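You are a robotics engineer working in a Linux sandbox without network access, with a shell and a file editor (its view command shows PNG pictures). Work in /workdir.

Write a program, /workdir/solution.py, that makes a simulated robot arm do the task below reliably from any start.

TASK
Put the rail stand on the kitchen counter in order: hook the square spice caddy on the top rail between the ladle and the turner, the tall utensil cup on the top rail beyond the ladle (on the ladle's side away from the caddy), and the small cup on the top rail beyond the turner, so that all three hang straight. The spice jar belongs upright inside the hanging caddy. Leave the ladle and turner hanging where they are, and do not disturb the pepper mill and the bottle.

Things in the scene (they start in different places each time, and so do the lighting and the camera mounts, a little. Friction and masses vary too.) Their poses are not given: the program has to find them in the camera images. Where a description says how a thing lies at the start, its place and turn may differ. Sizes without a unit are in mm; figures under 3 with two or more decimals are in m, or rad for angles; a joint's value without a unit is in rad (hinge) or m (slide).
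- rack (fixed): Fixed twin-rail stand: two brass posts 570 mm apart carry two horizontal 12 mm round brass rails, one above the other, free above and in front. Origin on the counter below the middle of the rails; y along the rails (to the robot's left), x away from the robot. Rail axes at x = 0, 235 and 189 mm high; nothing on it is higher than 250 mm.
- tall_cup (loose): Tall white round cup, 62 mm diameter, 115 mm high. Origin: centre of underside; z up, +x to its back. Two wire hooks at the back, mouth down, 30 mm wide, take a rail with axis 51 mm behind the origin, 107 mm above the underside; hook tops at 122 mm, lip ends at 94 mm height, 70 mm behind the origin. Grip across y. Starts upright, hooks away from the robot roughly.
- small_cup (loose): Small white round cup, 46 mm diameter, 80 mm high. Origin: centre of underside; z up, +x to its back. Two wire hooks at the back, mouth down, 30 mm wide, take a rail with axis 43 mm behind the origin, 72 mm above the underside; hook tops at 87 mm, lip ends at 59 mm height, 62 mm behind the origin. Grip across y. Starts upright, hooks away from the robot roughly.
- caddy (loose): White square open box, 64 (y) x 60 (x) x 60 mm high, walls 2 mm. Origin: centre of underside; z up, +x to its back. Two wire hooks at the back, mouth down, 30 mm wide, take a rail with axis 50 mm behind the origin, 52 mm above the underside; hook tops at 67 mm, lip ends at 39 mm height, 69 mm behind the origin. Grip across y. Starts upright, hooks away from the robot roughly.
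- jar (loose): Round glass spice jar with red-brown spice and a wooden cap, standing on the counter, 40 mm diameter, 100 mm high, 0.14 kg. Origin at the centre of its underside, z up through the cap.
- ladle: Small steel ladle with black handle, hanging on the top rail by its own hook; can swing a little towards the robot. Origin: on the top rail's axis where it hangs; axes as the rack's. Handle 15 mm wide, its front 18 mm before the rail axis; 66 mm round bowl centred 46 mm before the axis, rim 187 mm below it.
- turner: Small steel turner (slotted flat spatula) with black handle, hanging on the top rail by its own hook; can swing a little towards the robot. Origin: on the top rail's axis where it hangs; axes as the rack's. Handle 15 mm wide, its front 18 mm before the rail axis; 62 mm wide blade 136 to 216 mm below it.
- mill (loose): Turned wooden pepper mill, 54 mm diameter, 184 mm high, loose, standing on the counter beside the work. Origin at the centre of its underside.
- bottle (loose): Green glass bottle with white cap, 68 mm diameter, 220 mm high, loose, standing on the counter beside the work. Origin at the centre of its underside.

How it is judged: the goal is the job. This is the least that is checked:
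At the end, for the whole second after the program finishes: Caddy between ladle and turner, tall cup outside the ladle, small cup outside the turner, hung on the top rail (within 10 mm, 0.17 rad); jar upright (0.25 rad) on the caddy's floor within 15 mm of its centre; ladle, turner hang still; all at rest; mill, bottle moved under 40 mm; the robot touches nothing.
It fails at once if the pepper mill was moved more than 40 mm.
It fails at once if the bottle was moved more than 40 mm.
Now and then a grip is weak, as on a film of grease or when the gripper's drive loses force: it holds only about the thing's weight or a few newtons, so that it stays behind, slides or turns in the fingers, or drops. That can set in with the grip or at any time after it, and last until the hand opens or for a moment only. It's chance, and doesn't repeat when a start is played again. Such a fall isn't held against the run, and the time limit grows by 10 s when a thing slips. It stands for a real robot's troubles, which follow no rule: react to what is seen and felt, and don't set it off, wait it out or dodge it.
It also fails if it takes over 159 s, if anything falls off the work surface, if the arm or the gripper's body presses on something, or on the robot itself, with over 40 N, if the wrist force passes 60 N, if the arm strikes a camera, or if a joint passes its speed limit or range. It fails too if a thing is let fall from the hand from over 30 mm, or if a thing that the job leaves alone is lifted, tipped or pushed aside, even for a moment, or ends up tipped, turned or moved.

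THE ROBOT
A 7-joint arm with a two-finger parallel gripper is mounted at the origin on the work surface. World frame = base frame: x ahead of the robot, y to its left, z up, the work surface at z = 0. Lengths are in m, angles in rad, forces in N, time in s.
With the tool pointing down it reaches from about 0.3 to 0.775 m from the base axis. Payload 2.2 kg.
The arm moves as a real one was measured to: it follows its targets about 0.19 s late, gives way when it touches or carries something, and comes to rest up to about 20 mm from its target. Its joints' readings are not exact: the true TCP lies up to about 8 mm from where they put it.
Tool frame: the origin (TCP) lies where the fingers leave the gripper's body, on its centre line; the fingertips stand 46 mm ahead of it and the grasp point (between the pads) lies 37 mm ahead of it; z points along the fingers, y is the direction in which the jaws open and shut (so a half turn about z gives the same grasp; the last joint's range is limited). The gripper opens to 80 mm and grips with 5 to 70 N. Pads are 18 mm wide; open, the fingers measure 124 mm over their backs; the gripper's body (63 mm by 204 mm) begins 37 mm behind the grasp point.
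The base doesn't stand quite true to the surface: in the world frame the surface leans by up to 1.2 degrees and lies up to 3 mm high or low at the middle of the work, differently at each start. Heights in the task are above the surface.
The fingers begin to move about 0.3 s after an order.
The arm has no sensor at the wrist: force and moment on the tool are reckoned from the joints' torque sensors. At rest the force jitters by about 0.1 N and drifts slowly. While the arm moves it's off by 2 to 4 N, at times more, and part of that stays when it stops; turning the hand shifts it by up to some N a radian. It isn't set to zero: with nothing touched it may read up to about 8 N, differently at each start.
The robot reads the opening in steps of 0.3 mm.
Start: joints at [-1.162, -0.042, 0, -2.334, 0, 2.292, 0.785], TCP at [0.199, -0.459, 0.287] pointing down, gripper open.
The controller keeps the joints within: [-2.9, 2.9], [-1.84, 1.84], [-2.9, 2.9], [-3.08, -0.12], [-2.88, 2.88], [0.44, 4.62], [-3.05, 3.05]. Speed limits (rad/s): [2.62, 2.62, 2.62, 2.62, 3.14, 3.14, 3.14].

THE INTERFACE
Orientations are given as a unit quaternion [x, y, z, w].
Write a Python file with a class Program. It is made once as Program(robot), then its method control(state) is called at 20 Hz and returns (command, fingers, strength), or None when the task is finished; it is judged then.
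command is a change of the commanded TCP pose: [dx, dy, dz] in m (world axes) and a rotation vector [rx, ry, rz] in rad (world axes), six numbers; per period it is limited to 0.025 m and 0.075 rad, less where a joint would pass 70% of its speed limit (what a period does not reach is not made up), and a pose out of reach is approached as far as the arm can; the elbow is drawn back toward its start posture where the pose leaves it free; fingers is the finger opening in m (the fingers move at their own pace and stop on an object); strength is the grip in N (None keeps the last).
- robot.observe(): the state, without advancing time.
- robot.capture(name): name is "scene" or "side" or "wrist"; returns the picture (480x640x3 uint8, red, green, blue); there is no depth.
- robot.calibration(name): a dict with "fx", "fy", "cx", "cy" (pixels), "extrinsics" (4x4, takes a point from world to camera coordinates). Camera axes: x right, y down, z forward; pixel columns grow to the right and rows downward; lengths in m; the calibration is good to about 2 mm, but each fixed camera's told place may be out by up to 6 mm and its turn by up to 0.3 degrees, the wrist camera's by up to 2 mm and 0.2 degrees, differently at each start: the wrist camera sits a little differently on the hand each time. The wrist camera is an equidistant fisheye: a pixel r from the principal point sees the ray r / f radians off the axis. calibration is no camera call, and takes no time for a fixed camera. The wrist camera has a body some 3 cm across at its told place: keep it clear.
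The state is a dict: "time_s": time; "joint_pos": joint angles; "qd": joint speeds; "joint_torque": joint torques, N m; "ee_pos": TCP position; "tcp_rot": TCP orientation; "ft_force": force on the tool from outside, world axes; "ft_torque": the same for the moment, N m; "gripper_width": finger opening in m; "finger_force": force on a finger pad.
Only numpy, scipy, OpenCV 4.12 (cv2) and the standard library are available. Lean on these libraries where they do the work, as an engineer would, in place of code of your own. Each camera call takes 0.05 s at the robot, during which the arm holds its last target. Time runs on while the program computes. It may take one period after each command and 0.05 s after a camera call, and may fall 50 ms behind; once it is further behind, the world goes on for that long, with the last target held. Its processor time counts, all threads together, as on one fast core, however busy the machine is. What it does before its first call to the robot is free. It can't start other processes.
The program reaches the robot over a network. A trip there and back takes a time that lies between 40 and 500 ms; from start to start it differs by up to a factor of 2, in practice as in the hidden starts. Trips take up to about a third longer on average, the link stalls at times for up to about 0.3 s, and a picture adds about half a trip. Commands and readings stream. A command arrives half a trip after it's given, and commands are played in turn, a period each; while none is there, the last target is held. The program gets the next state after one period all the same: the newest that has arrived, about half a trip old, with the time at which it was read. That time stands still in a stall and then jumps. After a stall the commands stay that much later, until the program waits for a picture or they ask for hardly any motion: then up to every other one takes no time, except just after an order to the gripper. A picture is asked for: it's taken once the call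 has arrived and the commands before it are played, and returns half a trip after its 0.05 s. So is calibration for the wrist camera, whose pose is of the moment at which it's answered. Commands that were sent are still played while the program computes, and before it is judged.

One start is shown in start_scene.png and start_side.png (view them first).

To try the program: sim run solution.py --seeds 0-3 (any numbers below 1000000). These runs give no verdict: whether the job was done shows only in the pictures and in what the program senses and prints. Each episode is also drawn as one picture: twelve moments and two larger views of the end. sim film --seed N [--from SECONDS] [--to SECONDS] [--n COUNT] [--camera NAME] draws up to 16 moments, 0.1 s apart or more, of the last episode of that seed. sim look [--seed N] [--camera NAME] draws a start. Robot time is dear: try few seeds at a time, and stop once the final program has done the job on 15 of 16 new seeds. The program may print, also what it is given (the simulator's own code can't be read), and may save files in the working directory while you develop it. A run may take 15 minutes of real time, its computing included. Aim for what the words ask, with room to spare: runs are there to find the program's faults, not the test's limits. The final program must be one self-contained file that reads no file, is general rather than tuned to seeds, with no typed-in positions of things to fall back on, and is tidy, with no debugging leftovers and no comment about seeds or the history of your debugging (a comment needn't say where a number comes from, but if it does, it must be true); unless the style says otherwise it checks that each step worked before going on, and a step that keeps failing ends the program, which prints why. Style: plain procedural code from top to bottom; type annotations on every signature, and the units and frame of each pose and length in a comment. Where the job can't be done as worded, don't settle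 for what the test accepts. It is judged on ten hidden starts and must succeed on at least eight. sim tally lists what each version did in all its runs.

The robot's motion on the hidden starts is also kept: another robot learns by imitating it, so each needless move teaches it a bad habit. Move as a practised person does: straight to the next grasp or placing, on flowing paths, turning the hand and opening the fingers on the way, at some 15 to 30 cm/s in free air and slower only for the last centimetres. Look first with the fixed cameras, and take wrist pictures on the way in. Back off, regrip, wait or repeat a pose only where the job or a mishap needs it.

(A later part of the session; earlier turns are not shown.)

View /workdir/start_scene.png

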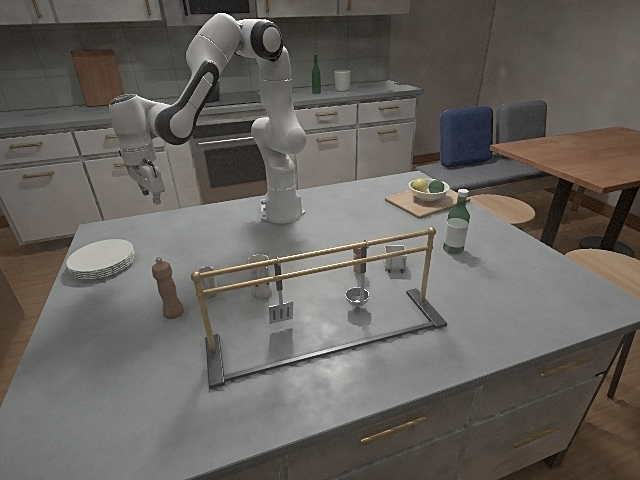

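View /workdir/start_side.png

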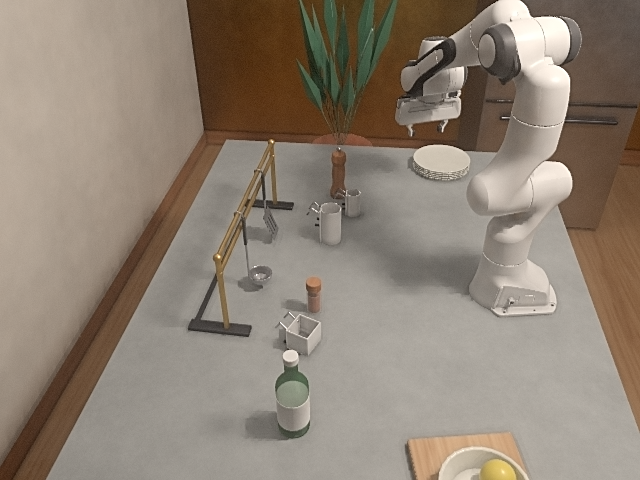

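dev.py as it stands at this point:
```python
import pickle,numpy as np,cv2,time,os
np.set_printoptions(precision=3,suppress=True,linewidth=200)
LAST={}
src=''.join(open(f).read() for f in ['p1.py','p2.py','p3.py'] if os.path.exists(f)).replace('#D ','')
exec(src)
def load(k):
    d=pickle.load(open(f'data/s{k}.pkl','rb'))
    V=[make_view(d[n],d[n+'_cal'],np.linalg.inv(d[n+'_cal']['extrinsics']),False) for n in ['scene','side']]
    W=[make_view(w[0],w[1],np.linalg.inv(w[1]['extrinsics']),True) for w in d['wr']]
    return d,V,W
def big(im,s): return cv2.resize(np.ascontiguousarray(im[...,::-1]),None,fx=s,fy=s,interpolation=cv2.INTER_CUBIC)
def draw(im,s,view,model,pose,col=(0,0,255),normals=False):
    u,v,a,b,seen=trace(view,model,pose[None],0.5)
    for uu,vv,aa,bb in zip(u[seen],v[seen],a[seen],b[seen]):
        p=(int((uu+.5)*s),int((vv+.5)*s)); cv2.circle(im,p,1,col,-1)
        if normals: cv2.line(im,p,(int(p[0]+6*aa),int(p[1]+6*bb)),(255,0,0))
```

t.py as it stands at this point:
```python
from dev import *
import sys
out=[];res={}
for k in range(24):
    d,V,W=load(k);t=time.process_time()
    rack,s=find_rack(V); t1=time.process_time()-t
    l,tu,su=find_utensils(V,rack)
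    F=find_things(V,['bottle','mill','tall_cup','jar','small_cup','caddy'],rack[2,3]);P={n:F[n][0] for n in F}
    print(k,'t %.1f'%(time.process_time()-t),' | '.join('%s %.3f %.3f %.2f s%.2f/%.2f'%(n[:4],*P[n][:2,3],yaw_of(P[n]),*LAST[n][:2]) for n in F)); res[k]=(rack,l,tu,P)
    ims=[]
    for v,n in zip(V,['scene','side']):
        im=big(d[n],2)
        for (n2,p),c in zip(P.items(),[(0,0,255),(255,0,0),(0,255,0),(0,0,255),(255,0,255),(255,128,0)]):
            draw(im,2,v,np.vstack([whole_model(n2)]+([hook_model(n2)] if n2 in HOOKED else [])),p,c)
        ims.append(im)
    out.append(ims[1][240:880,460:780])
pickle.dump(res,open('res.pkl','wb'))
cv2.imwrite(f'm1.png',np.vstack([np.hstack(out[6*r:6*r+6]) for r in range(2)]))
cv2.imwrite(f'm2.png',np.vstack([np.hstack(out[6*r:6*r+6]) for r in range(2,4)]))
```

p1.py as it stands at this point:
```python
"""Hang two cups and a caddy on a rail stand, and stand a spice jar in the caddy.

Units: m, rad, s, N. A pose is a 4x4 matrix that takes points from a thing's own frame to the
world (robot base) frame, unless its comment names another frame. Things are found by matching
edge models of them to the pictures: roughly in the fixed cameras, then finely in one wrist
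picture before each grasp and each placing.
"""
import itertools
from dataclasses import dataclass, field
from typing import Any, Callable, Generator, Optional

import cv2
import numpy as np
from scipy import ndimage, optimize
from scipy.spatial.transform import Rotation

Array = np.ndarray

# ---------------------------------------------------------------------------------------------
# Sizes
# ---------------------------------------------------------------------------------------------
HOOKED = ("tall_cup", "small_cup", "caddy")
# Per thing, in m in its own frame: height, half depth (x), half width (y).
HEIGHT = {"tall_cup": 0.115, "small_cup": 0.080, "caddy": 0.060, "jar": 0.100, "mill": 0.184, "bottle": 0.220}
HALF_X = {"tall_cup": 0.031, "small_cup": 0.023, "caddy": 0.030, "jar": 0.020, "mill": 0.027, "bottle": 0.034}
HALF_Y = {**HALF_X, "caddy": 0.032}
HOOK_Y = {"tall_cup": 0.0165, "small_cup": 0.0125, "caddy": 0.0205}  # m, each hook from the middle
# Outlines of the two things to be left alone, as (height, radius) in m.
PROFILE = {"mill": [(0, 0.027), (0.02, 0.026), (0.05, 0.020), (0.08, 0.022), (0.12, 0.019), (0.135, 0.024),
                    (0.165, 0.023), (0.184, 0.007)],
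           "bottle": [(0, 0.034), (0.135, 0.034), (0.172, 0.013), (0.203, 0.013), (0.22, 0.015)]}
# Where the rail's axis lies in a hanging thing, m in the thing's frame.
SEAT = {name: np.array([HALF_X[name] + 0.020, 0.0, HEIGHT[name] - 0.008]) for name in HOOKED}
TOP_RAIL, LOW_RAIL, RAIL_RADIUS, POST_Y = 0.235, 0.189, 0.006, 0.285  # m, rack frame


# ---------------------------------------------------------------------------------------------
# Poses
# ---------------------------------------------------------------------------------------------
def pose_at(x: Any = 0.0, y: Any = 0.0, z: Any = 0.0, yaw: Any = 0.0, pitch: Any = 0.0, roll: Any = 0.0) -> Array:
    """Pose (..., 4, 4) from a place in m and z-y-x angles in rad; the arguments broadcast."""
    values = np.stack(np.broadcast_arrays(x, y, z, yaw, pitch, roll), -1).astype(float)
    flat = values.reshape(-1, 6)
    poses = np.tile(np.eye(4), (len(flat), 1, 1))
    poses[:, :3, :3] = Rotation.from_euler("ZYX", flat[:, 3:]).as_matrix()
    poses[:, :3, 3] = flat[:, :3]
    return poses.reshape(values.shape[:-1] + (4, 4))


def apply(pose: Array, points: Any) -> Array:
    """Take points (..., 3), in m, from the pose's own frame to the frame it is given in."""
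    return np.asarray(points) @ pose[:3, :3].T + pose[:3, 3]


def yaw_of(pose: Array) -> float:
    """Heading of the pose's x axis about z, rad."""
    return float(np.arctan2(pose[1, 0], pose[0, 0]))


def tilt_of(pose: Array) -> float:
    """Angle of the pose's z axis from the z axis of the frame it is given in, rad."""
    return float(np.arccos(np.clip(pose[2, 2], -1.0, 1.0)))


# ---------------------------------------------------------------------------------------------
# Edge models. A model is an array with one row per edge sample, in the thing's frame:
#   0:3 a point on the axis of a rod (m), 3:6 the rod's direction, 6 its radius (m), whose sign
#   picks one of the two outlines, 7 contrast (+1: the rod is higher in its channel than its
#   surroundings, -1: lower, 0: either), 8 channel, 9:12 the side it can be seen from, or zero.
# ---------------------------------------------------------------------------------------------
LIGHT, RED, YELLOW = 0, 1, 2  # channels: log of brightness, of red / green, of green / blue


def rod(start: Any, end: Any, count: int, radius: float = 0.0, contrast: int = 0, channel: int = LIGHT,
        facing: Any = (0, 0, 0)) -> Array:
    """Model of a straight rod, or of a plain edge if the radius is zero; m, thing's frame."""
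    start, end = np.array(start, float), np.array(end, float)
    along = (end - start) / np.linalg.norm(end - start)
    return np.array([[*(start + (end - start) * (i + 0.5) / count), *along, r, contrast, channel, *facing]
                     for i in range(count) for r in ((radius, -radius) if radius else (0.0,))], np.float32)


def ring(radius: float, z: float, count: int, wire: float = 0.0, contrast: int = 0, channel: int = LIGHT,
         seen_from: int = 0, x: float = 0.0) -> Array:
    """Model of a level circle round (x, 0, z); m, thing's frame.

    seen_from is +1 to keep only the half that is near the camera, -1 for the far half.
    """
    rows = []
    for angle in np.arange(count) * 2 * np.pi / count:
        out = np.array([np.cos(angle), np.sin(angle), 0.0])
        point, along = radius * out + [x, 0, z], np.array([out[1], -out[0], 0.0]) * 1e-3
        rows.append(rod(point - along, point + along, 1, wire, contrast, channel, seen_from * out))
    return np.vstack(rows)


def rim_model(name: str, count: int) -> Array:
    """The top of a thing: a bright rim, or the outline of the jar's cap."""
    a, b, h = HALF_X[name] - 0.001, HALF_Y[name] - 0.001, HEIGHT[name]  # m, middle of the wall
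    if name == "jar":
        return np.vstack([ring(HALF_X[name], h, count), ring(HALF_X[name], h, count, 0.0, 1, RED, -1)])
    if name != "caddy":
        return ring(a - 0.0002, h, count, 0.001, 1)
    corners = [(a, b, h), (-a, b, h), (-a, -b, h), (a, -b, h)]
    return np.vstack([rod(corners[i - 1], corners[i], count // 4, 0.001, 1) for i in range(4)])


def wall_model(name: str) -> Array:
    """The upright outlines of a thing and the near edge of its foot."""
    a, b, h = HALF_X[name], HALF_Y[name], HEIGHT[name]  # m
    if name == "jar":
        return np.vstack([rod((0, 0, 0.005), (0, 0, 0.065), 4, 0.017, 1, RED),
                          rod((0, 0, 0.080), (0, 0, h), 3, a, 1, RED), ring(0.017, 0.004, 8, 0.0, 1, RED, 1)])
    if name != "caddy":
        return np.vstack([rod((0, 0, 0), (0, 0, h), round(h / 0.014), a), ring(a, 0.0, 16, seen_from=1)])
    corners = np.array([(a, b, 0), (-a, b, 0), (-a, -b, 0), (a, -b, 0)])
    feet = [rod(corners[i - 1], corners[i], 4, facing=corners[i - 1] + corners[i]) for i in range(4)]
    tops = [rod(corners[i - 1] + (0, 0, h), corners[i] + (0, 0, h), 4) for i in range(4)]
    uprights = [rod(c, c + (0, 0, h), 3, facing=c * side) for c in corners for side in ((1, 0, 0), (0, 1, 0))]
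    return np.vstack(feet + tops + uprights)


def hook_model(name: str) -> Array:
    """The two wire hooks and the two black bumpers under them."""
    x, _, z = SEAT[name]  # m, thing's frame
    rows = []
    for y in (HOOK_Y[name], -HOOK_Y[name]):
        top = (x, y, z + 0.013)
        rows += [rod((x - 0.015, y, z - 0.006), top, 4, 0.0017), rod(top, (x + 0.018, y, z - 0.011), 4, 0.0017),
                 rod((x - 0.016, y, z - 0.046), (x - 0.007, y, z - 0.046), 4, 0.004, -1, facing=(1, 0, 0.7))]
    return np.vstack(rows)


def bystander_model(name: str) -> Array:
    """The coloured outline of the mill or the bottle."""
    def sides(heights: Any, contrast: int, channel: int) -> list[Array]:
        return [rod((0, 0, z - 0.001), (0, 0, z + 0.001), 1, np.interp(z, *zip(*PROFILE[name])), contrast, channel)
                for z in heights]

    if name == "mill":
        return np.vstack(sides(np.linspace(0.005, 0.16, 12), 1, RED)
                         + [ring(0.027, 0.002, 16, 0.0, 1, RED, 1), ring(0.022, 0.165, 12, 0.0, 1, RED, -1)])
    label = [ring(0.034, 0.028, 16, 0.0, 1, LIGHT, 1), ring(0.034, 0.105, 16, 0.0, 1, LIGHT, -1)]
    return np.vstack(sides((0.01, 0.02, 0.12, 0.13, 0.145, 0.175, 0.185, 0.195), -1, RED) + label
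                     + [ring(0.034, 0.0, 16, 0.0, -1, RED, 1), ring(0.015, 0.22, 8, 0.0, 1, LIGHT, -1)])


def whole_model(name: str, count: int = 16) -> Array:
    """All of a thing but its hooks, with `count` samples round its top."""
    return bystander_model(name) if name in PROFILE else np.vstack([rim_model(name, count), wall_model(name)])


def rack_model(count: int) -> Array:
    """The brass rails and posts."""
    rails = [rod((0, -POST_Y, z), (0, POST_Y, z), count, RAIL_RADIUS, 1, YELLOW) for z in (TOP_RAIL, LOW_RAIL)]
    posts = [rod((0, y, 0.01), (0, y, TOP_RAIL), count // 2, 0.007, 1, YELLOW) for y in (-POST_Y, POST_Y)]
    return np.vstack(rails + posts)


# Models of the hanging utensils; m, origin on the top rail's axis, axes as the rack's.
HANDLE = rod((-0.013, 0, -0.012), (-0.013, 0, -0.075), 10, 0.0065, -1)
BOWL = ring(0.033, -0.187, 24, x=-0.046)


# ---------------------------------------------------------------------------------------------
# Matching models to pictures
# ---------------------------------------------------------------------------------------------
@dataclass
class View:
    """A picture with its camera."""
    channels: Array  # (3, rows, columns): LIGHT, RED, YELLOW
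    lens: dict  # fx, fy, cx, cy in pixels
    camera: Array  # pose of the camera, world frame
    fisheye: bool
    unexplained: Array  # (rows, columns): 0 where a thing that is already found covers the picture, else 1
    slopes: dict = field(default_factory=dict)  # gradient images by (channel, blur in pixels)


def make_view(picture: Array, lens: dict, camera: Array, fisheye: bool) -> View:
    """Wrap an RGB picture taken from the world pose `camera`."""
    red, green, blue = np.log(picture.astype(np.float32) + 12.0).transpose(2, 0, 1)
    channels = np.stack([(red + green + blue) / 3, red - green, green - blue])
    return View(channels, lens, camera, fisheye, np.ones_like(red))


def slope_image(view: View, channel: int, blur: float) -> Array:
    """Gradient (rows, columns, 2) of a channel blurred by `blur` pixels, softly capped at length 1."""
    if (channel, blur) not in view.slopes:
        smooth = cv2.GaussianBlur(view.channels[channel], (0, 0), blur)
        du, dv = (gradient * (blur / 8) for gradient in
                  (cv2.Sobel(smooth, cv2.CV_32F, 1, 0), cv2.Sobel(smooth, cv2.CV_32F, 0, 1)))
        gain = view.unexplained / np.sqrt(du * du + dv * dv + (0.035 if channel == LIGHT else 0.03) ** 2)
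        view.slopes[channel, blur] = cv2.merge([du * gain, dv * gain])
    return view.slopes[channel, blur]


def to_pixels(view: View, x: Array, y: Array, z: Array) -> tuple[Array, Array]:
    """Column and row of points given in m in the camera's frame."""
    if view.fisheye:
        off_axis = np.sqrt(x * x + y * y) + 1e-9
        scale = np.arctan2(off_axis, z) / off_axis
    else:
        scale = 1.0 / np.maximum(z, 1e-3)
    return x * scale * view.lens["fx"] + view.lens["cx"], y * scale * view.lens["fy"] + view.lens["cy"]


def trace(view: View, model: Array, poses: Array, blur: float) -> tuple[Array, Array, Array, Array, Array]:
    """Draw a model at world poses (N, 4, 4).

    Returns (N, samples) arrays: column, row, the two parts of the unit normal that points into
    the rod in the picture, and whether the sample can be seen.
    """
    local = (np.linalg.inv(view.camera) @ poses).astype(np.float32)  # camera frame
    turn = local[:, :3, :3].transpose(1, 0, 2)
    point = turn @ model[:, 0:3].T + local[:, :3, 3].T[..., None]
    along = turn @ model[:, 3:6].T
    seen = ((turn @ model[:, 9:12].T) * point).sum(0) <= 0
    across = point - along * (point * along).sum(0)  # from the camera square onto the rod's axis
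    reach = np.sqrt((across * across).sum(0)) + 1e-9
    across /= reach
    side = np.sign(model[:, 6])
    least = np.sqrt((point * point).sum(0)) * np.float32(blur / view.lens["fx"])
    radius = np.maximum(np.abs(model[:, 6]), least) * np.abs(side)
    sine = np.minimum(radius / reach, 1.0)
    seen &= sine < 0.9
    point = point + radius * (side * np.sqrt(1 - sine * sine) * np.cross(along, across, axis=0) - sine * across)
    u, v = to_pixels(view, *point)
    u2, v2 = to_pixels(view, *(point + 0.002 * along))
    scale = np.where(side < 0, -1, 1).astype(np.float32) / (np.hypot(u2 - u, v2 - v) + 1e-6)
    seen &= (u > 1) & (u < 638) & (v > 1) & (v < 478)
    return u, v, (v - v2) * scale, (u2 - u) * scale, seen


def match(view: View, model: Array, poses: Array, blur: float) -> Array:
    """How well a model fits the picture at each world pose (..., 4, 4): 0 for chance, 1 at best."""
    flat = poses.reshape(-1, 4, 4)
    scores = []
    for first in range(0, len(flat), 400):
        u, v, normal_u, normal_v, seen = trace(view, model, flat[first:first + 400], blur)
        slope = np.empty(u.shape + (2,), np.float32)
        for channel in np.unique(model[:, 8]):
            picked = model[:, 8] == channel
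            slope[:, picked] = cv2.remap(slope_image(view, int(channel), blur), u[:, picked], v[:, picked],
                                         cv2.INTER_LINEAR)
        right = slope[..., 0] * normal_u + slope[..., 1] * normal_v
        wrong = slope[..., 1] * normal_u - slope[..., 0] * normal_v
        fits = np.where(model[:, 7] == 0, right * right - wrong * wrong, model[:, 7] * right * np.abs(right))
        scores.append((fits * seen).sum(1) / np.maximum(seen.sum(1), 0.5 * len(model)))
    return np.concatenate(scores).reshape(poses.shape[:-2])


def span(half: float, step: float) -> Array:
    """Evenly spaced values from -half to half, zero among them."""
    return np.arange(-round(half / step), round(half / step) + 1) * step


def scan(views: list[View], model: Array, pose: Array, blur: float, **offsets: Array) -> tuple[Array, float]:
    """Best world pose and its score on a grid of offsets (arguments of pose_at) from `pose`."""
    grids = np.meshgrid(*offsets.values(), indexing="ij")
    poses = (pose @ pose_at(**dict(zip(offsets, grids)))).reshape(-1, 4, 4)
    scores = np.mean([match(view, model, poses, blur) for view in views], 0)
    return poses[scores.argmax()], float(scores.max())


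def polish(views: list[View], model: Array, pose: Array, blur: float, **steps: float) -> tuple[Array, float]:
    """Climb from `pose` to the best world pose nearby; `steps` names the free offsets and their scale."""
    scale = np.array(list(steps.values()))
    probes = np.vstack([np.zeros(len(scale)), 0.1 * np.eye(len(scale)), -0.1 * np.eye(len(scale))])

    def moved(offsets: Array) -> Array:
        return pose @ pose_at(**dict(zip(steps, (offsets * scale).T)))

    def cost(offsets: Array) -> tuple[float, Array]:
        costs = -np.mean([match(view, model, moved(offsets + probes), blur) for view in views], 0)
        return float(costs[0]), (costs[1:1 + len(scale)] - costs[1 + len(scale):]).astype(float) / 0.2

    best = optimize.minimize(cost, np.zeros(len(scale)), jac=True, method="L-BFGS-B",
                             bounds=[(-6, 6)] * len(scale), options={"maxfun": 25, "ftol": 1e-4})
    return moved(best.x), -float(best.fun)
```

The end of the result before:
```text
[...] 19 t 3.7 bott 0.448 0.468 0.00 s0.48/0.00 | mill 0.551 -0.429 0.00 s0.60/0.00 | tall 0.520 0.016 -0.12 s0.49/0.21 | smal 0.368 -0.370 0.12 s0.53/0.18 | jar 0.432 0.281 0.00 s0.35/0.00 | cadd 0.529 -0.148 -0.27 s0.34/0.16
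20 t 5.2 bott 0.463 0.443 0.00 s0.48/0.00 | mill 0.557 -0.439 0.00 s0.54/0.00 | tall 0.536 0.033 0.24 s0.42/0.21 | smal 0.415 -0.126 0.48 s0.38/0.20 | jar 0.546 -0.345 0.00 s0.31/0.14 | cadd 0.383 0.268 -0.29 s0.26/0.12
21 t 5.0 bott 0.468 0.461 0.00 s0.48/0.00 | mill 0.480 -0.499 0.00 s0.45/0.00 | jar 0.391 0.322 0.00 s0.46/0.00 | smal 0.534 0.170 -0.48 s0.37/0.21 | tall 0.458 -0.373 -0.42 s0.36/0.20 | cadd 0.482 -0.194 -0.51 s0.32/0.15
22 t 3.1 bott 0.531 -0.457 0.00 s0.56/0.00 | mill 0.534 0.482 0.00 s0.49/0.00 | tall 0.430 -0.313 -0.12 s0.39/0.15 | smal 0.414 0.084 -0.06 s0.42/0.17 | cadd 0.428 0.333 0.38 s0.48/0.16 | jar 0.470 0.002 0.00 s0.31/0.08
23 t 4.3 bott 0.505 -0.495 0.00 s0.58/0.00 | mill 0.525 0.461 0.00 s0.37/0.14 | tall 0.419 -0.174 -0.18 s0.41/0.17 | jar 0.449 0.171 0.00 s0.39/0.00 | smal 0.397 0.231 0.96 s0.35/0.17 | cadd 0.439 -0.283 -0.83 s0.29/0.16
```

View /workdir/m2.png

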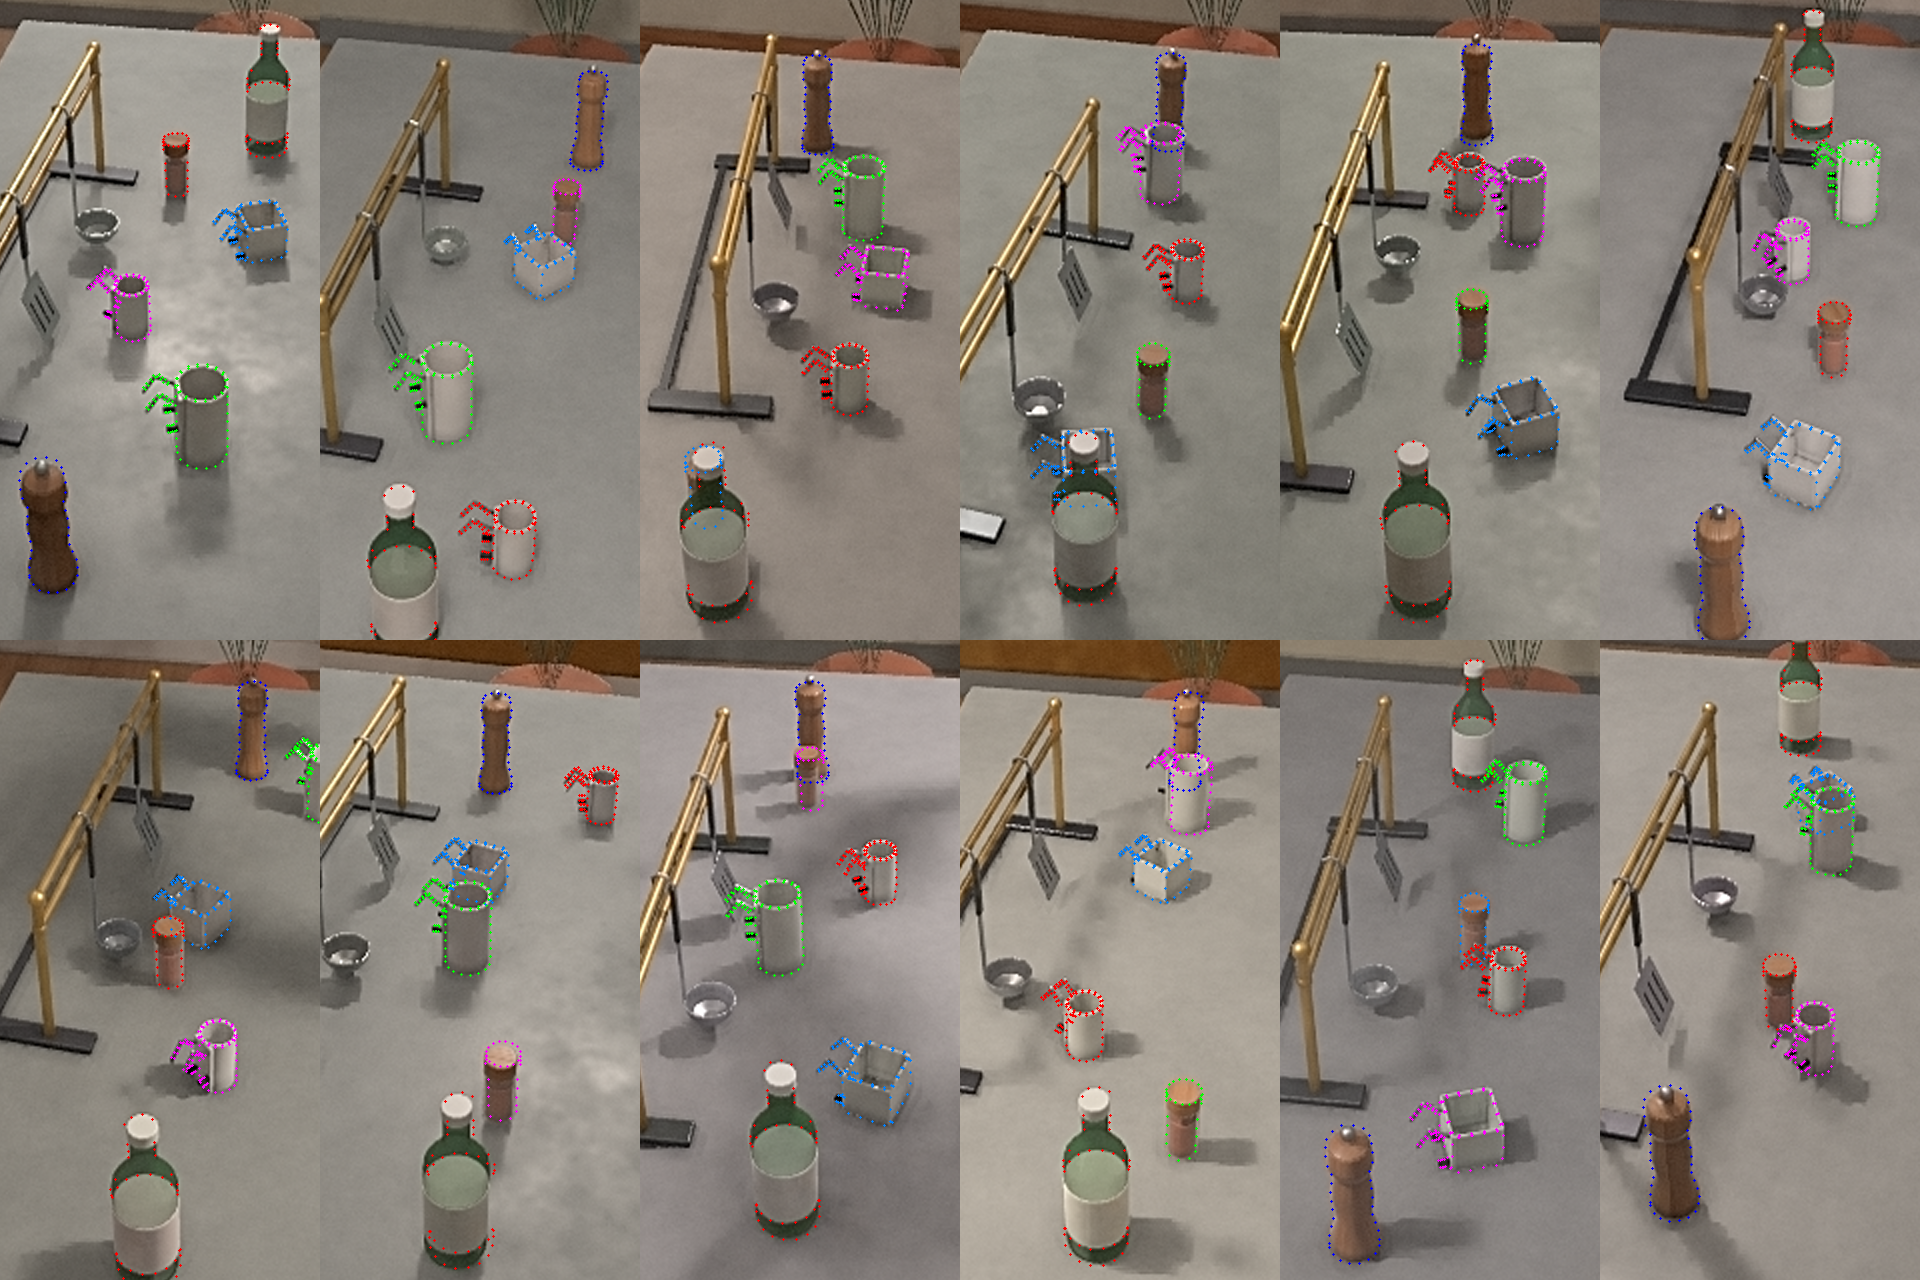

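```bash
cd /workdir; sed -i 's/from scipy import ndimage, optimize/from scipy import interpolate, ndimage, optimize/' p1.py
cat >> p2.py <<'E'

def see_standing(view: View, name: str, guess: Array) -> tuple[Array, float]:
    """World pose and score of an upright thing in a wrist view, near the world pose `guess`."""
    square = name == "caddy"
    turn = {"yaw": 0.03} if square else {}
    pose, _ = scan([view], rim_model(name, 16), guess, 3.5, x=span(0.036, 0.003), y=span(0.036, 0.003),
                   z=span(0.01, 0.01), yaw=span(0.3 if square else 0.0, 0.15))
    pose, _ = polish([view], rim_model(name, 48), pose, 3.0, x=0.002, y=0.002, z=0.004, **turn)
    pose, score = polish([view], rim_model(name, 48), pose, 1.3, x=0.0005, y=0.0005, z=0.002, **turn)
    if name in HOOKED:
        yaws = np.arange(4) * np.pi / 2 if square else span(np.pi, 0.015)
        pose, hooks = scan([view], hook_model(name), pose, 1.6, yaw=yaws)
        #D print('      hooks',round(hooks,2))
        score = min(score, 3 * hooks)
    return pose, score


def see_held(view: View, name: str, guess: Array) -> tuple[Array, float]:
    """World pose and score of a thing that may have slid or turned in the fingers from the world pose `guess`."""
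    top = pose_at(z=HEIGHT[name] - 0.02)  # the thing turns about the pads; thing's frame
    model = np.vstack([rim_model(name, 32), wall_model(name) if name == "jar" else hook_model(name)])
    model[:, :3] -= top[:3, 3]
    turn = {"pitch": 0.03, "yaw": 0.02} if name in HOOKED else {}
    pose, _ = scan([view], model, guess @ top, 6.0, x=span(0.006, 0.002), y=span(0.002, 0.002),
                   z=np.arange(-0.033, 0.007, 0.003), pitch=span(0.42 if turn else 0.0, 0.07))
    pose, _ = polish([view], model, pose, 5.0, x=0.001, y=0.001, z=0.002, **turn)
    pose, score = polish([view], model, pose, 2.0, x=0.0004, y=0.0004, z=0.001, **turn)
    return pose @ np.linalg.inv(top), score


def see_rail(view: View, rack: Array, y: float) -> tuple[Array, float]:
    """The rack's world pose, corrected by a wrist view of the rails round `y` (m, rack frame), and its score."""
    spot = pose_at(y=y, z=TOP_RAIL)  # rack frame
    ends = np.clip([y - 0.1, y + 0.1], 0.02 - POST_Y, POST_Y - 0.02) - y
    top, low = (rod((0, ends[0], z), (0, ends[1], z), 30, RAIL_RADIUS, 1, YELLOW) for z in (0, LOW_RAIL - TOP_RAIL))
    shading = rod((0, ends[0], 0), (0, ends[1], 0), 30, RAIL_RADIUS)
    pose, _ = scan([view], np.vstack([top, low]), rack @ spot, 3.5,
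                   x=span(0.026, 0.002), z=span(0.012, 0.004), yaw=span(0.04, 0.02))
    pose, _ = polish([view], np.vstack([top, low]), pose, 2.5, x=0.001, z=0.002, yaw=0.01)
    pose, score = polish([view], np.vstack([top, low, shading]), pose, 1.3, x=0.0004, z=0.001, yaw=0.004, pitch=0.004,
                         roll=0.004)
    level = pose_at(*pose[:3, 3], yaw_of(pose))
    return level @ np.linalg.inv(spot), score


def see_hung(view: View, name: str, guess: Array) -> tuple[Array, float]:
    """World pose and score of a thing that hangs near the world pose `guess`."""
    fine = 0.001 if view.fisheye else 0.002  # m
    parts = [rim_model(name, 32)] + ([hook_model(name)] if name in HOOKED else [])
    model = np.vstack(parts if view.fisheye else parts + [wall_model(name)])
    pose, _ = scan([view], model, guess, 2.5 if view.fisheye else 1.0,
                   x=span(0.009, 0.003), y=span(0.021, 0.003), z=span(0.006, 0.006))
    return polish([view], model, pose, 1.2 if view.fisheye else 0.8, x=fine, y=fine, z=2 * fine, yaw=0.01)

E
cat > p3.py <<'E'

# ---------------------------------------------------------------------------------------------
# Keeping clear. The hand frame has its origin at the TCP, z up the wrist, x toward the wrist
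# camera and y along the jaws' travel. A solid is a list of boxes (centre x, y, z, half sizes
# x, y, z, radius of the upright edges), in m; an obstacle is a cloud of world points in m.
# ---------------------------------------------------------------------------------------------
TOOL_IN_HAND = pose_at(roll=np.pi)
PAD_DEPTH = 0.037  # m from the TCP down to the grasp point
FULL_OPEN = 0.08  # m
HOVER = 0.09  # m back along the hand's z from a grasp: where the wrist picture is taken


@dataclass
class World:
    """What is known of the scene; poses in the world frame, places along the rail in m in the rack frame."""
    rack: Array
    ladle_y: float
    turner_y: float
    things: dict[str, Array]
    racks_seen: list[Array]  # the rack's pose as each fixed camera sees it
    rail_measured: bool = False  # whether `rack` has been corrected by the wrist camera


@dataclass
class Grasp:
    """A way to hold a thing."""
    hand: Array  # pose of the hand in the thing's frame
    width: float  # m between the pads when shut on it
    opening: float  # m between the pads on the way in
    direct: bool  # whether the thing can go to its place in this grip
    cost: float


def hand_solid(opening: float) -> list[tuple]:
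    """Body, fingers, camera and wrist with the fingers at this opening (m); hand frame."""
    fingers = [(0, side * (opening / 2 + 0.011), -0.023, 0.011, 0.011, 0.023, 0.003) for side in (1, -1)]
    return fingers + [(0, 0, 0.04, 0.0315, 0.102, 0.04, 0.015), (0.067, 0.008, 0.045, 0.017, 0.017, 0.017, 0.01),
                      (0, 0, 0.19, 0.052, 0.052, 0.11, 0.052), (0.05, 0, 0.11, 0.04, 0.03, 0.03, 0.025)]


def thing_solid(name: str) -> list[tuple]:
    """A carried thing, in its own frame."""
    h = HEIGHT[name]  # m
    body = [(0, 0, h / 2, HALF_X[name], HALF_Y[name], h / 2, 0.0 if name == "caddy" else HALF_X[name])]
    return body + ([(SEAT[name][0], 0, h - 0.007, 0.02, HOOK_Y[name] + 0.002, 0.014, 0)] if name in HOOKED else [])


def hoop(radius: float, z: float, x: float = 0.0, y: float = 0.0) -> Array:
    """Points round a level circle about (x, y, z), m."""
    angles = np.arange(12) * np.pi / 6
    return np.stack([x + radius * np.cos(angles), y + radius * np.sin(angles), np.full(12, z)], 1)


def thing_cloud(name: str, pose: Array) -> Array:
    """Points on a thing at a world pose."""
    heights = np.linspace(0, HEIGHT[name], round(HEIGHT[name] / 0.018) + 1)  # m
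    if name in PROFILE:
        points = [hoop(np.interp(z, *zip(*PROFILE[name])), z) for z in heights]
    elif name == "caddy":
        points = [rim_model(name, 16)[::2, :3] * (1.03, 1.03, 0) + (0, 0, z) for z in heights]
    else:
        points = [hoop(HALF_X[name], z) for z in heights]
    if name in HOOKED:
        points += [SEAT[name] + [(x, y, z) for y in (HOOK_Y[name], -HOOK_Y[name])
                                 for x, z in ((-0.015, 0.008), (0, 0.015), (0.019, -0.013), (-0.006, -0.046))]]
    return apply(pose, np.vstack(points))


def rack_cloud(world: World) -> Array:
    """Points on the rack and on the two utensils."""
    points = [np.linspace((x, -POST_Y, z + dz), (x, POST_Y, z + dz), 36)
              for z in (TOP_RAIL, LOW_RAIL) for x, dz in ((-RAIL_RADIUS, 0), (0, RAIL_RADIUS))]
    for y in (-POST_Y, POST_Y):
        points += [np.linspace((-0.008, y + dy, 0), (-0.008, y + dy, 0.25), 15) for dy in (-0.008, 0.008)]
        points.append(np.linspace((-0.06, y, 0.01), (0, y, 0.01), 4))
    for y in (world.ladle_y, world.turner_y):
        points.append(np.linspace((-0.018, y, 0.05), (-0.018, y, 0.245), 12))
    points.append(hoop(0.033, TOP_RAIL - 0.187, -0.046, world.ladle_y))
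    points += [np.linspace((-0.018, world.turner_y + dy, 0.1), (-0.045, world.turner_y + dy, 0.02), 5)
               for dy in (-0.031, 0, 0.031)]
    return apply(world.rack, np.vstack(points))


def obstacles(world: World, but: Optional[str] = None) -> Array:
    """Points on everything but the named thing."""
    return np.vstack([rack_cloud(world)] + [thing_cloud(name, pose) for name, pose in world.things.items() if name != but])


def clearance(solid: list[tuple], poses: Array, cloud: Array) -> Array:
    """Distance in m, up to 0.05, from the solid at each of the poses (N, 4, 4) to the cloud; negative inside."""
    boxes = np.array(solid, np.float32)
    local = np.einsum("nji,nkj->nki", poses[:, :3, :3], cloud - poses[:, None, :3, 3]).astype(np.float32)
    low, high = (boxes[:, :3] - boxes[:, 3:6]).min(0) - 0.05, (boxes[:, :3] + boxes[:, 3:6]).max(0) + 0.05
    near = ((local > low) & (local < high)).all(2)
    out = np.abs(local[near][:, None] - boxes[:, :3]) - boxes[:, 3:6]
    x, y = out[..., 0] + boxes[:, 6], out[..., 1] + boxes[:, 6]
    level = np.hypot(np.maximum(x, 0), np.maximum(y, 0)) + np.minimum(np.maximum(x, y), 0) - boxes[:, 6]
    gaps = np.full(near.shape, 0.05)
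    gaps[near] = (np.hypot(np.maximum(level, 0), np.maximum(out[..., 2], 0))
                  + np.minimum(np.maximum(level, out[..., 2]), 0)).min(1)
    return np.minimum(gaps.min(1), 0.05)


def hand_vector(hand: Array) -> Array:
    """x, y, z (m), yaw, pitch, roll (rad) of a world pose of the hand, the yaw within the last joint's turn."""
    angles = Rotation.from_matrix(hand[:3, :3]).as_euler("ZYX")
    middle = np.arctan2(hand[1, 3], hand[0, 3]) + np.pi / 4  # the yaw at which the last joint is at zero
    angles[0] = middle + (angles[0] - middle + np.pi) % (2 * np.pi) - np.pi
    return np.concatenate([hand[:3, 3], angles])


def reachable(hand: Array) -> bool:
    """Whether the arm can put the hand at this world pose with room to spare."""
    x, y, _, yaw, _, _ = hand_vector(hand)
    wrist = apply(hand, (0, 0, 0.17))  # m, world
    return abs(yaw - np.arctan2(y, x) - np.pi / 4) < 2.7 and 0.27 < np.hypot(*wrist[:2]) < 0.76


# ---------------------------------------------------------------------------------------------
# Choosing grasps, their order, and paths
# ---------------------------------------------------------------------------------------------
def rail_place(world: World, name: str) -> float:
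    """Where along the rail a thing belongs: m, rack frame."""
    if name in ("caddy", "jar"):
        return (world.ladle_y + world.turner_y) / 2
    near, far = (world.ladle_y, world.turner_y) if name == "tall_cup" else (world.turner_y, world.ladle_y)
    return (near + np.sign(near - far) * (POST_Y - 0.015)) / 2


def goal_pose(world: World, name: str, rack: Array) -> Array:
    """World pose of a thing in its place, given the rack's world pose."""
    if name == "jar":
        return goal_pose(world, "caddy", rack) @ pose_at(z=0.002)
    return rack @ pose_at(y=rail_place(world, name), z=TOP_RAIL) @ pose_at(*-SEAT[name])


def list_grasps(name: str) -> list[Grasp]:
    """Grasps from above, cheapest first: across the thing, or else pinching its wall to draw it out of a corner."""
    def hand(x: float, y: float, yaw: float, lean: float, sink: float) -> Array:
        depth = (sink - HALF_X[name] * abs(np.sin(lean))) / np.cos(lean)  # m of the grasp point below the top
        return pose_at(x, y, HEIGHT[name] - depth, yaw, lean) @ pose_at(z=PAD_DEPTH)

    facet = np.pi / 8
    width = 2 * HALF_Y[name]
    turns = {"jar": np.arange(-7, 9) * facet, "caddy": [0, np.pi]}.get(name, np.array([0, 1, -1, 8, 7, 9]) * facet)
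    grasps = []
    for turn, lean in itertools.product(turns, (0.0, -0.25, -0.5, 0.25, 0.5)):
        direct = lean <= 0 and (name == "jar" or turn == 0)
        grasps.append(Grasp(hand(0, 0, turn, lean, 0.026), width, min(width + 0.024, FULL_OPEN), direct,
                            0.2 * abs(turn) + abs(lean) + (0 if direct else 3)))
    if name in HOOKED:
        for side, flip, lean in itertools.product(np.arange(4, 13, 4 if name == "caddy" else 1) * facet,
                                                  (1, -1), (0.0, -0.3, 0.3)):
            x, y = (HALF_X[name] - 0.0015) * np.cos(side), (HALF_Y[name] - 0.0015) * np.sin(side)
            turn = (side + flip * np.pi / 2 + np.pi) % (2 * np.pi) - np.pi
            grasps.append(Grasp(hand(x, y, turn, lean, 0.022), 0.003, 0.018, False, 4 + 0.2 * abs(turn) + abs(lean)))
    return sorted(grasps, key=lambda grasp: grasp.cost)


GRASPS = {name: list_grasps(name) for name in HOOKED + ("jar",)}


def choose_grasp(name: str, pose: Array, cloud: Array) -> tuple[Grasp, float, float]:
    """The best grasp of a thing at a world pose among obstacles, its cost, and its clearance in m."""
    cloud = cloud[np.hypot(*(cloud[:, :2] - pose[:2, 3]).T) < 0.3]
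    best = GRASPS[name][0], np.inf, -1.0
    for grasp in GRASPS[name]:
        if grasp.cost >= best[1]:
            break
        way_in = pose @ grasp.hand @ pose_at(z=np.linspace(0, HOVER, 4))
        if reachable(way_in[0]):
            gap = clearance(hand_solid(grasp.opening), way_in, np.vstack([cloud, (0, 0, -1)])).min()
            cost = grasp.cost + (max(0.0, 0.02 - gap) / 0.005) ** 2
            best = min(best, (grasp, cost, gap), key=lambda option: option[1])
    return best


def choose_next(world: World, todo: list[str], start: Array) -> str:
    """The thing to fetch first, in the order with the roomiest grasps and least travel from `start` (m, world)."""
    costs: dict[tuple, float] = {}

    def order_cost(order: tuple[str, ...]) -> float:
        total, at = 0.0, start
        for i, name in enumerate(order):
            key = name, frozenset(order[:i])
            if key not in costs:
                moved = {other: goal_pose(world, other, world.rack) for other in order[:i]}
                cloud = obstacles(replace(world, things={**world.things, **moved}), name)
                costs[key] = choose_grasp(name, world.things[name], cloud)[1]
            total += costs[key] + np.linalg.norm(world.things[name][:2, 3] - at[:2])
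            at = goal_pose(world, name, world.rack)[:3, 3]
        return total

    orders = [order for order in itertools.permutations(todo)
              if "jar" not in order or "caddy" not in order[order.index("jar"):]]
    return min(orders, key=order_cost)[0]


def choose_free_spot(world: World, name: str, grip: Array, start: Array) -> Array:
    """World pose on the counter near the world pose `start` where a thing can be set down and gripped anew.

    `grip` is the hand's pose in the thing's frame.
    """
    x, y = (grid.ravel() for grid in np.meshgrid(np.arange(0.34, 0.58, 0.03), span(0.33, 0.03)))
    spots = pose_at(x, y, start[2, 3], yaw_of(world.rack) + np.array([[0.0], [0.5], [-0.5]])).reshape(-1, 4, 4)
    cloud = obstacles(world, name)
    gaps = np.min([clearance(hand_solid(FULL_OPEN), spots @ grip, cloud), clearance(thing_solid(name), spots, cloud),
                   clearance(hand_solid(FULL_OPEN), spots @ GRASPS[name][0].hand, cloud)], 0)
    costs = np.linalg.norm(spots[:, :3, 3] - start[:3, 3], axis=1) + 20 * np.maximum(0, 0.035 - gaps)
    return next(spots[i] for i in np.argsort(costs, kind="stable") if reachable(spots[i] @ grip))


def curve(knots: Any, count: int = 200) -> Array:
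    """Hand vectors along the smooth curve that starts and ends on the given ones and rounds off the rest."""
    degree = min(3, len(knots) - 1)
    breaks = np.concatenate([np.zeros(degree), np.linspace(0, 1, len(knots) - degree + 1), np.ones(degree)])
    return interpolate.BSpline(breaks, np.array(knots), degree)(np.linspace(0, 1, count))


def plan_path(start: Array, leave: Any, arrive: Any, goal: Array, cloud: Array, opening: float,
              load: Optional[tuple[str, Array]] = None) -> Array:
    """The shortest of a family of arcs between two hand vectors that keeps clear of the cloud.

    The arc sets off along `leave` and comes in from `arrive` (m, world axes). `load` is the name of
    a carried thing and the hand's pose in its frame.
    """
    first, last = start + np.pad(leave, (0, 3)), goal + np.pad(arrive, (0, 3))
    arcs = []
    for height, back, share in itertools.product((0.0, 0.2, 0.24, 0.28, 0.32, 0.36, 0.42), (0.0, 0.05, 0.1), (0.25, 0.0)):
        vias = np.array([first + share * (last - first), last + share * (first - last)])
        vias[:, 2] = np.maximum(vias[:, 2], height)
        radii = np.hypot(vias[:, :1], vias[:, 1:2])
        vias[:, :2] *= np.maximum(radii - back, 0.36) / radii
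        arcs.append([start, first, *vias, last, goal])
    arcs = [curve(knots, 31) for knots in np.unique(arcs, axis=0)], np.unique(arcs, axis=0)
    travels = [np.cumsum(np.linalg.norm(np.diff(arc[:, :3], axis=0, prepend=arc[:1, :3]), axis=1)) for arc in arcs[0]]
    best, least = 0, np.inf
    for i in np.argsort([travel[-1] for travel in travels]):
        travel, hands = travels[i], pose_at(*arcs[0][i].T)
        if travel[-1] >= least:
            break
        gaps = clearance(hand_solid(opening), hands, cloud)
        if load:
            gaps = np.minimum(gaps, clearance(thing_solid(load[0]), hands @ np.linalg.inv(load[1]), cloud))
        # The ends are as tight as they are; the margin grows with the distance from them.
        wanted = np.minimum(0.03, np.minimum(gaps[0] + 0.1 * travel, gaps[-1] + 0.1 * (travel[-1] - travel)))
        cost = travel[-1] + 15 * max(0.0, (wanted - gaps).max() - 0.003) + 30 * max(0.0, 0.008 - gaps.min())
        if cost < least:
            best, least = i, cost
            #D LAST['path']=(round(travel[-1],3),round(float(gaps.min()),3),round(float((wanted-gaps).max()),3))
    return curve(arcs[1][best])

E
sed -i 's/import dataclass, field/import dataclass, field, replace/' p1.py
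cat > t.py <<'E'
from dev import *
res=pickle.load(open('res.pkl','rb'))
for k in range(24):
    rack,l,tu,P=res[k]; w=World(rack,l,tu,dict(P),[]); todo=list(GRASPS); at=np.array([.2,-.46,.285,-1.16,0,0]); o=[];t=time.process_time();lv=(0,0,0)
    while todo:
        n=choose_next(w,todo,at); todo.remove(n)
        if n=='jar': w.things[n]=pose_at(*P[n][:3,3],0)
        g,c,gap=choose_grasp(n,w.things[n],obstacles(w,n))
        v=hand_vector(g.hand)
        hov=hand_vector(w.things[n]@g.hand@pose_at(z=HOVER))
        plan_path(at,lv,(0,0,.03),hov,obstacles(w),.08); a=LAST['path']
        goal=goal_pose(w,n,rack); h=w.things[n]@g.hand
        plan_path(hand_vector(h),h[:3,2]*.06,(-.03,0,.01),hand_vector(pose_at(-.03,0,.055)@goal@g.hand),obstacles(w,n),.06,(n,g.hand)); b=LAST['path']
        o.append('%s c%.1f g%.0f %s'%(n[:4],c,gap*1000,'' if g.cost==0 else 'yaw%.1f lean%.2f w%.0f %s'%(yaw_of(g.hand),v[4],g.width*1000,g.direct))+(' P%s'%(np.array([a,b]).ravel()) if min(a[1],b[1])<.01 else ''))
        w.things[n]=goal; at=hand_vector(goal@g.hand); lv=(-.04,0,.06)
    print(k,'%.1f'%(time.process_time()-t),' | '.join(o))
for k in range(6):
    d,V,W=load(k); p,s=see_rail(W[2],res[k][0],apply(np.linalg.inv(res[k][0]),(.6,0,0))[1]); print(k,p[:3,3]-res[k][0][:3,3],p[2,3],yaw_of(p)-yaw_of(res[k][0]),s)
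E
export OMP_NUM_THREADS=1 OPENBLAS_NUM_THREADS=1; python3 t.py
```

```text
0 1.4 tall c0.0 g39  | smal c0.0 g44  P[ 0.294  0.009  0.002  0.354  0.034 -0.004] | cadd c0.0 g50  P[ 0.342  0.005  0.     0.444  0.037 -0.007] | jar c0.0 g50  P[ 0.302  0.006  0.006  0.338 -0.003  0.   ]
1 1.5 cadd c0.0 g27  | jar c0.0 g50  P[ 0.259  0.006  0.006  0.306 -0.003  0.   ] | tall c0.0 g40  | smal c3.6 g20 yaw-0.4 lean-0.50 w46 False P[0.346 0.009 0.002 0.666 0.02  0.   ]
2 1.4 smal c0.0 g50  | cadd c1.3 g14  P[0.285 0.005 0.    0.508 0.014 0.004] | jar c0.0 g50  P[ 0.381  0.007  0.005  0.404 -0.003  0.   ] | tall c0.2 g29 yaw0.0 lean-0.25 w62 True
3 0.8 cadd c3.3 g11 yaw0.0 lean-0.25 w64 True | smal c0.0 g50  P[ 0.31   0.007  0.004  0.303  0.037 -0.007] | jar c0.0 g50  P[ 0.367  0.005  0.     0.522 -0.003  0.   ] | tall c0.0 g50 
4 1.0 smal c0.0 g37  | tall c3.1 g27 yaw-0.4 lean0.00 w62 False P[0.267 0.005 0.    0.626 0.027 0.001] | cadd c0.2 g25 yaw0.0 lean-0.25 w64 True P[0.255 0.002 0.01  0.403 0.025 0.002] | jar c0.0 g50  P[ 0.264  0.006  0.005  0.314 -0.003  0.   ]
5 0.5 cadd c0.0 g50  | tall c0.0 g31  P[ 0.213  0.008  0.005  0.276  0.031 -0.001] | jar c0.0 g24  P[ 0.355  0.009  0.002  0.52  -0.003  0.   ] | smal c0.0 g50 
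6 0.9 smal c4.3 g18 yaw0.8 lean0.00 w3 False | cadd c0.0 g50  P[ 0.24  -0.009  0.007  0.305  0.037 -0.007] | tall c0.0 g50  P[ 0.567  0.008  0.005  0.403  0.037 -0.007] | jar c0.0 g50  P[ 0.289  0.009  0.002  0.38  -0.003  0.   ]
7 0.6 cadd c0.0 g50  | tall c0.0 g46  P[ 0.269  0.008  0.005  0.407  0.037 -0.007] | jar c0.0 g50  P[ 0.384  0.009  0.002  0.542 -0.003  0.   ] | smal c0.6 g19 yaw0.0 lean-0.50 w46 True
8 0.9 tall c0.0 g50  | cadd c0.0 g33  P[ 0.289  0.009  0.002  0.495  0.031 -0.001] | smal c0.0 g21  P[0.237 0.007 0.005 0.335 0.021 0.002] | jar c0.0 g50  P[ 0.263  0.005  0.     0.371 -0.003  0.   ]
9 0.9 tall c0.0 g50  | cadd c0.0 g50  P[ 0.372  0.009  0.002  0.488  0.037 -0.007] | jar c0.0 g32  P[ 0.333  0.007  0.004  0.366 -0.003  0.   ] | smal c0.0 g50 
10 1.2 smal c0.0 g31  | tall c0.0 g50  P[0.269 0.005 0.    0.566 0.029 0.001] | cadd c0.0 g49  P[ 0.427  0.009  0.004  0.311  0.037 -0.007] | jar c0.0 g50  P[ 0.395  0.006  0.006  0.412 -0.003  0.   ]
11 1.3 tall c0.0 g50  | cadd c0.0 g50  P[ 0.362  0.009  0.002  0.508  0.037 -0.007] | smal c0.0 g30  P[0.318 0.007 0.005 0.495 0.03  0.   ] | jar c0.0 g50  P[ 0.293  0.005  0.     0.477 -0.003  0.   ]
12 1.1 cadd c0.0 g50  | smal c0.5 g39 yaw0.0 lean-0.50 w46 True P[ 0.251  0.007  0.005  0.293  0.037 -0.007] | tall c0.0 g50  | jar c0.1 g18  P[ 0.238  0.009  0.002  0.476 -0.003  0.011]
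13 1.0 cadd c0.5 g29 yaw0.0 lean-0.50 w64 True | tall c0.0 g42  P[ 0.322  0.008  0.003  0.533  0.037 -0.007] | jar c0.0 g40  P[ 0.228  0.009  0.002  0.373 -0.003  0.   ] | smal c0.0 g50 
14 1.7 cadd c0.0 g32  | smal c0.0 g50  P[ 0.379  0.006  0.006  0.582  0.037 -0.007] | tall c0.0 g35  P[ 0.2    0.005  0.     0.466  0.031 -0.001] | jar c0.2 g34 yaw-0.8 lean0.00 w40 True P[ 0.407  0.009  0.002  0.625 -0.003  0.   ]
15 2.1 smal c0.0 g50  | cadd c4.0 g30 yaw0.0 lean0.00 w3 False P[0.437 0.006 0.003 0.342 0.019 0.004] | jar c0.1 g26 yaw0.4 lean0.00 w40 True P[ 0.234 -0.001  0.005  0.282 -0.003  0.   ] | tall c0.0 g22  P[0.51  0.007 0.    0.745 0.022 0.003]
16 1.2 tall c0.0 g36  | smal c0.5 g24 yaw0.0 lean-0.50 w46 True P[0.246 0.009 0.003 0.599 0.024 0.   ] | cadd c0.0 g29  | jar c0.1 g21 yaw0.4 lean0.00 w40 True P[ 0.21   0.008  0.004  0.275 -0.003  0.002]
17 2.2 smal c4.6 g19 yaw-1.2 lean-0.30 w3 False | tall c0.2 g31 yaw0.0 lean-0.25 w62 True P[ 0.188 -0.007  0.002  0.432  0.03   0.   ] | cadd c0.0 g50  P[ 0.321  0.009  0.002  0.541  0.03  -0.   ] | jar c0.4 g19 yaw0.4 lean-0.25 w40 True P[ 0.314  0.008  0.004  0.35  -0.003  0.004]
18 1.5 cadd c4.0 g20 yaw0.0 lean0.00 w3 False | jar c0.0 g20  P[ 0.401  0.     0.004  0.357 -0.003  0.001] | tall c0.0 g50  | smal c0.0 g50  P[ 0.292  0.009  0.002  0.612  0.033 -0.003]
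19 1.2 smal c0.0 g50  | cadd c0.0 g32  P[0.246 0.005 0.001 0.305 0.029 0.001] | tall c0.0 g26  P[0.216 0.007 0.005 0.287 0.026 0.004] | jar c0.0 g50  P[ 0.332  0.009  0.002  0.477 -0.003  0.   ]
20 1.5 smal c0.0 g50  | tall c0.0 g19  P[0.253 0.005 0.004 0.347 0.019 0.001] | cadd c0.0 g50  P[ 0.295  0.009  0.002  0.399  0.037 -0.007] | jar c0.2 g21 yaw-0.8 lean0.00 w40 True P[ 0.519  0.007  0.006  0.537 -0.003  0.   ]
21 1.4 cadd c0.0 g49  | smal c0.0 g50  P[ 0.311  0.007  0.005  0.508  0.035 -0.005] | tall c0.0 g21  P[0.292 0.005 0.    0.654 0.021 0.002] | jar c0.0 g31  P[ 0.356  0.009  0.002  0.498 -0.003  0.   ]
22 1.2 tall c0.0 g50  | cadd c0.0 g50  P[ 0.292  0.009  0.004  0.472  0.037 -0.007] | jar c0.4 g19 yaw-0.4 lean-0.25 w40 True P[ 0.223  0.007  0.004  0.277 -0.003  0.   ] | smal c0.0 g50 
23 1.3 tall c0.0 g28  | cadd c0.0 g50  P[ 0.326  0.008  0.004  0.536  0.037 -0.007] | jar c0.0 g20  P[ 0.22   0.008  0.005  0.291 -0.003  0.001] | smal c0.0 g50 
0 [ 0.017 -0.002 -0.009] -0.005592835393916862 0.01678210854490006 0.3811905331081814
1 [0.006 0.001 0.004] -0.0036540355510747136 0.016973452421253934 0.6272008260091145
2 [ 0.    -0.    -0.004] -0.0034513438666003426 0.01775270621411934 0.5233606974283854
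3 [ 0.01   0.    -0.012] -0.013409546815112916 0.01432538184406864 0.5025716993543837
4 [ 0.008 -0.001 -0.005] -0.0018832479656189782 0.01597234841957012 0.44730203416612413
5 [ 0.008 -0.    -0.   ] -0.0020621752095218715 0.015218711316258758 0.8691401762120864
```

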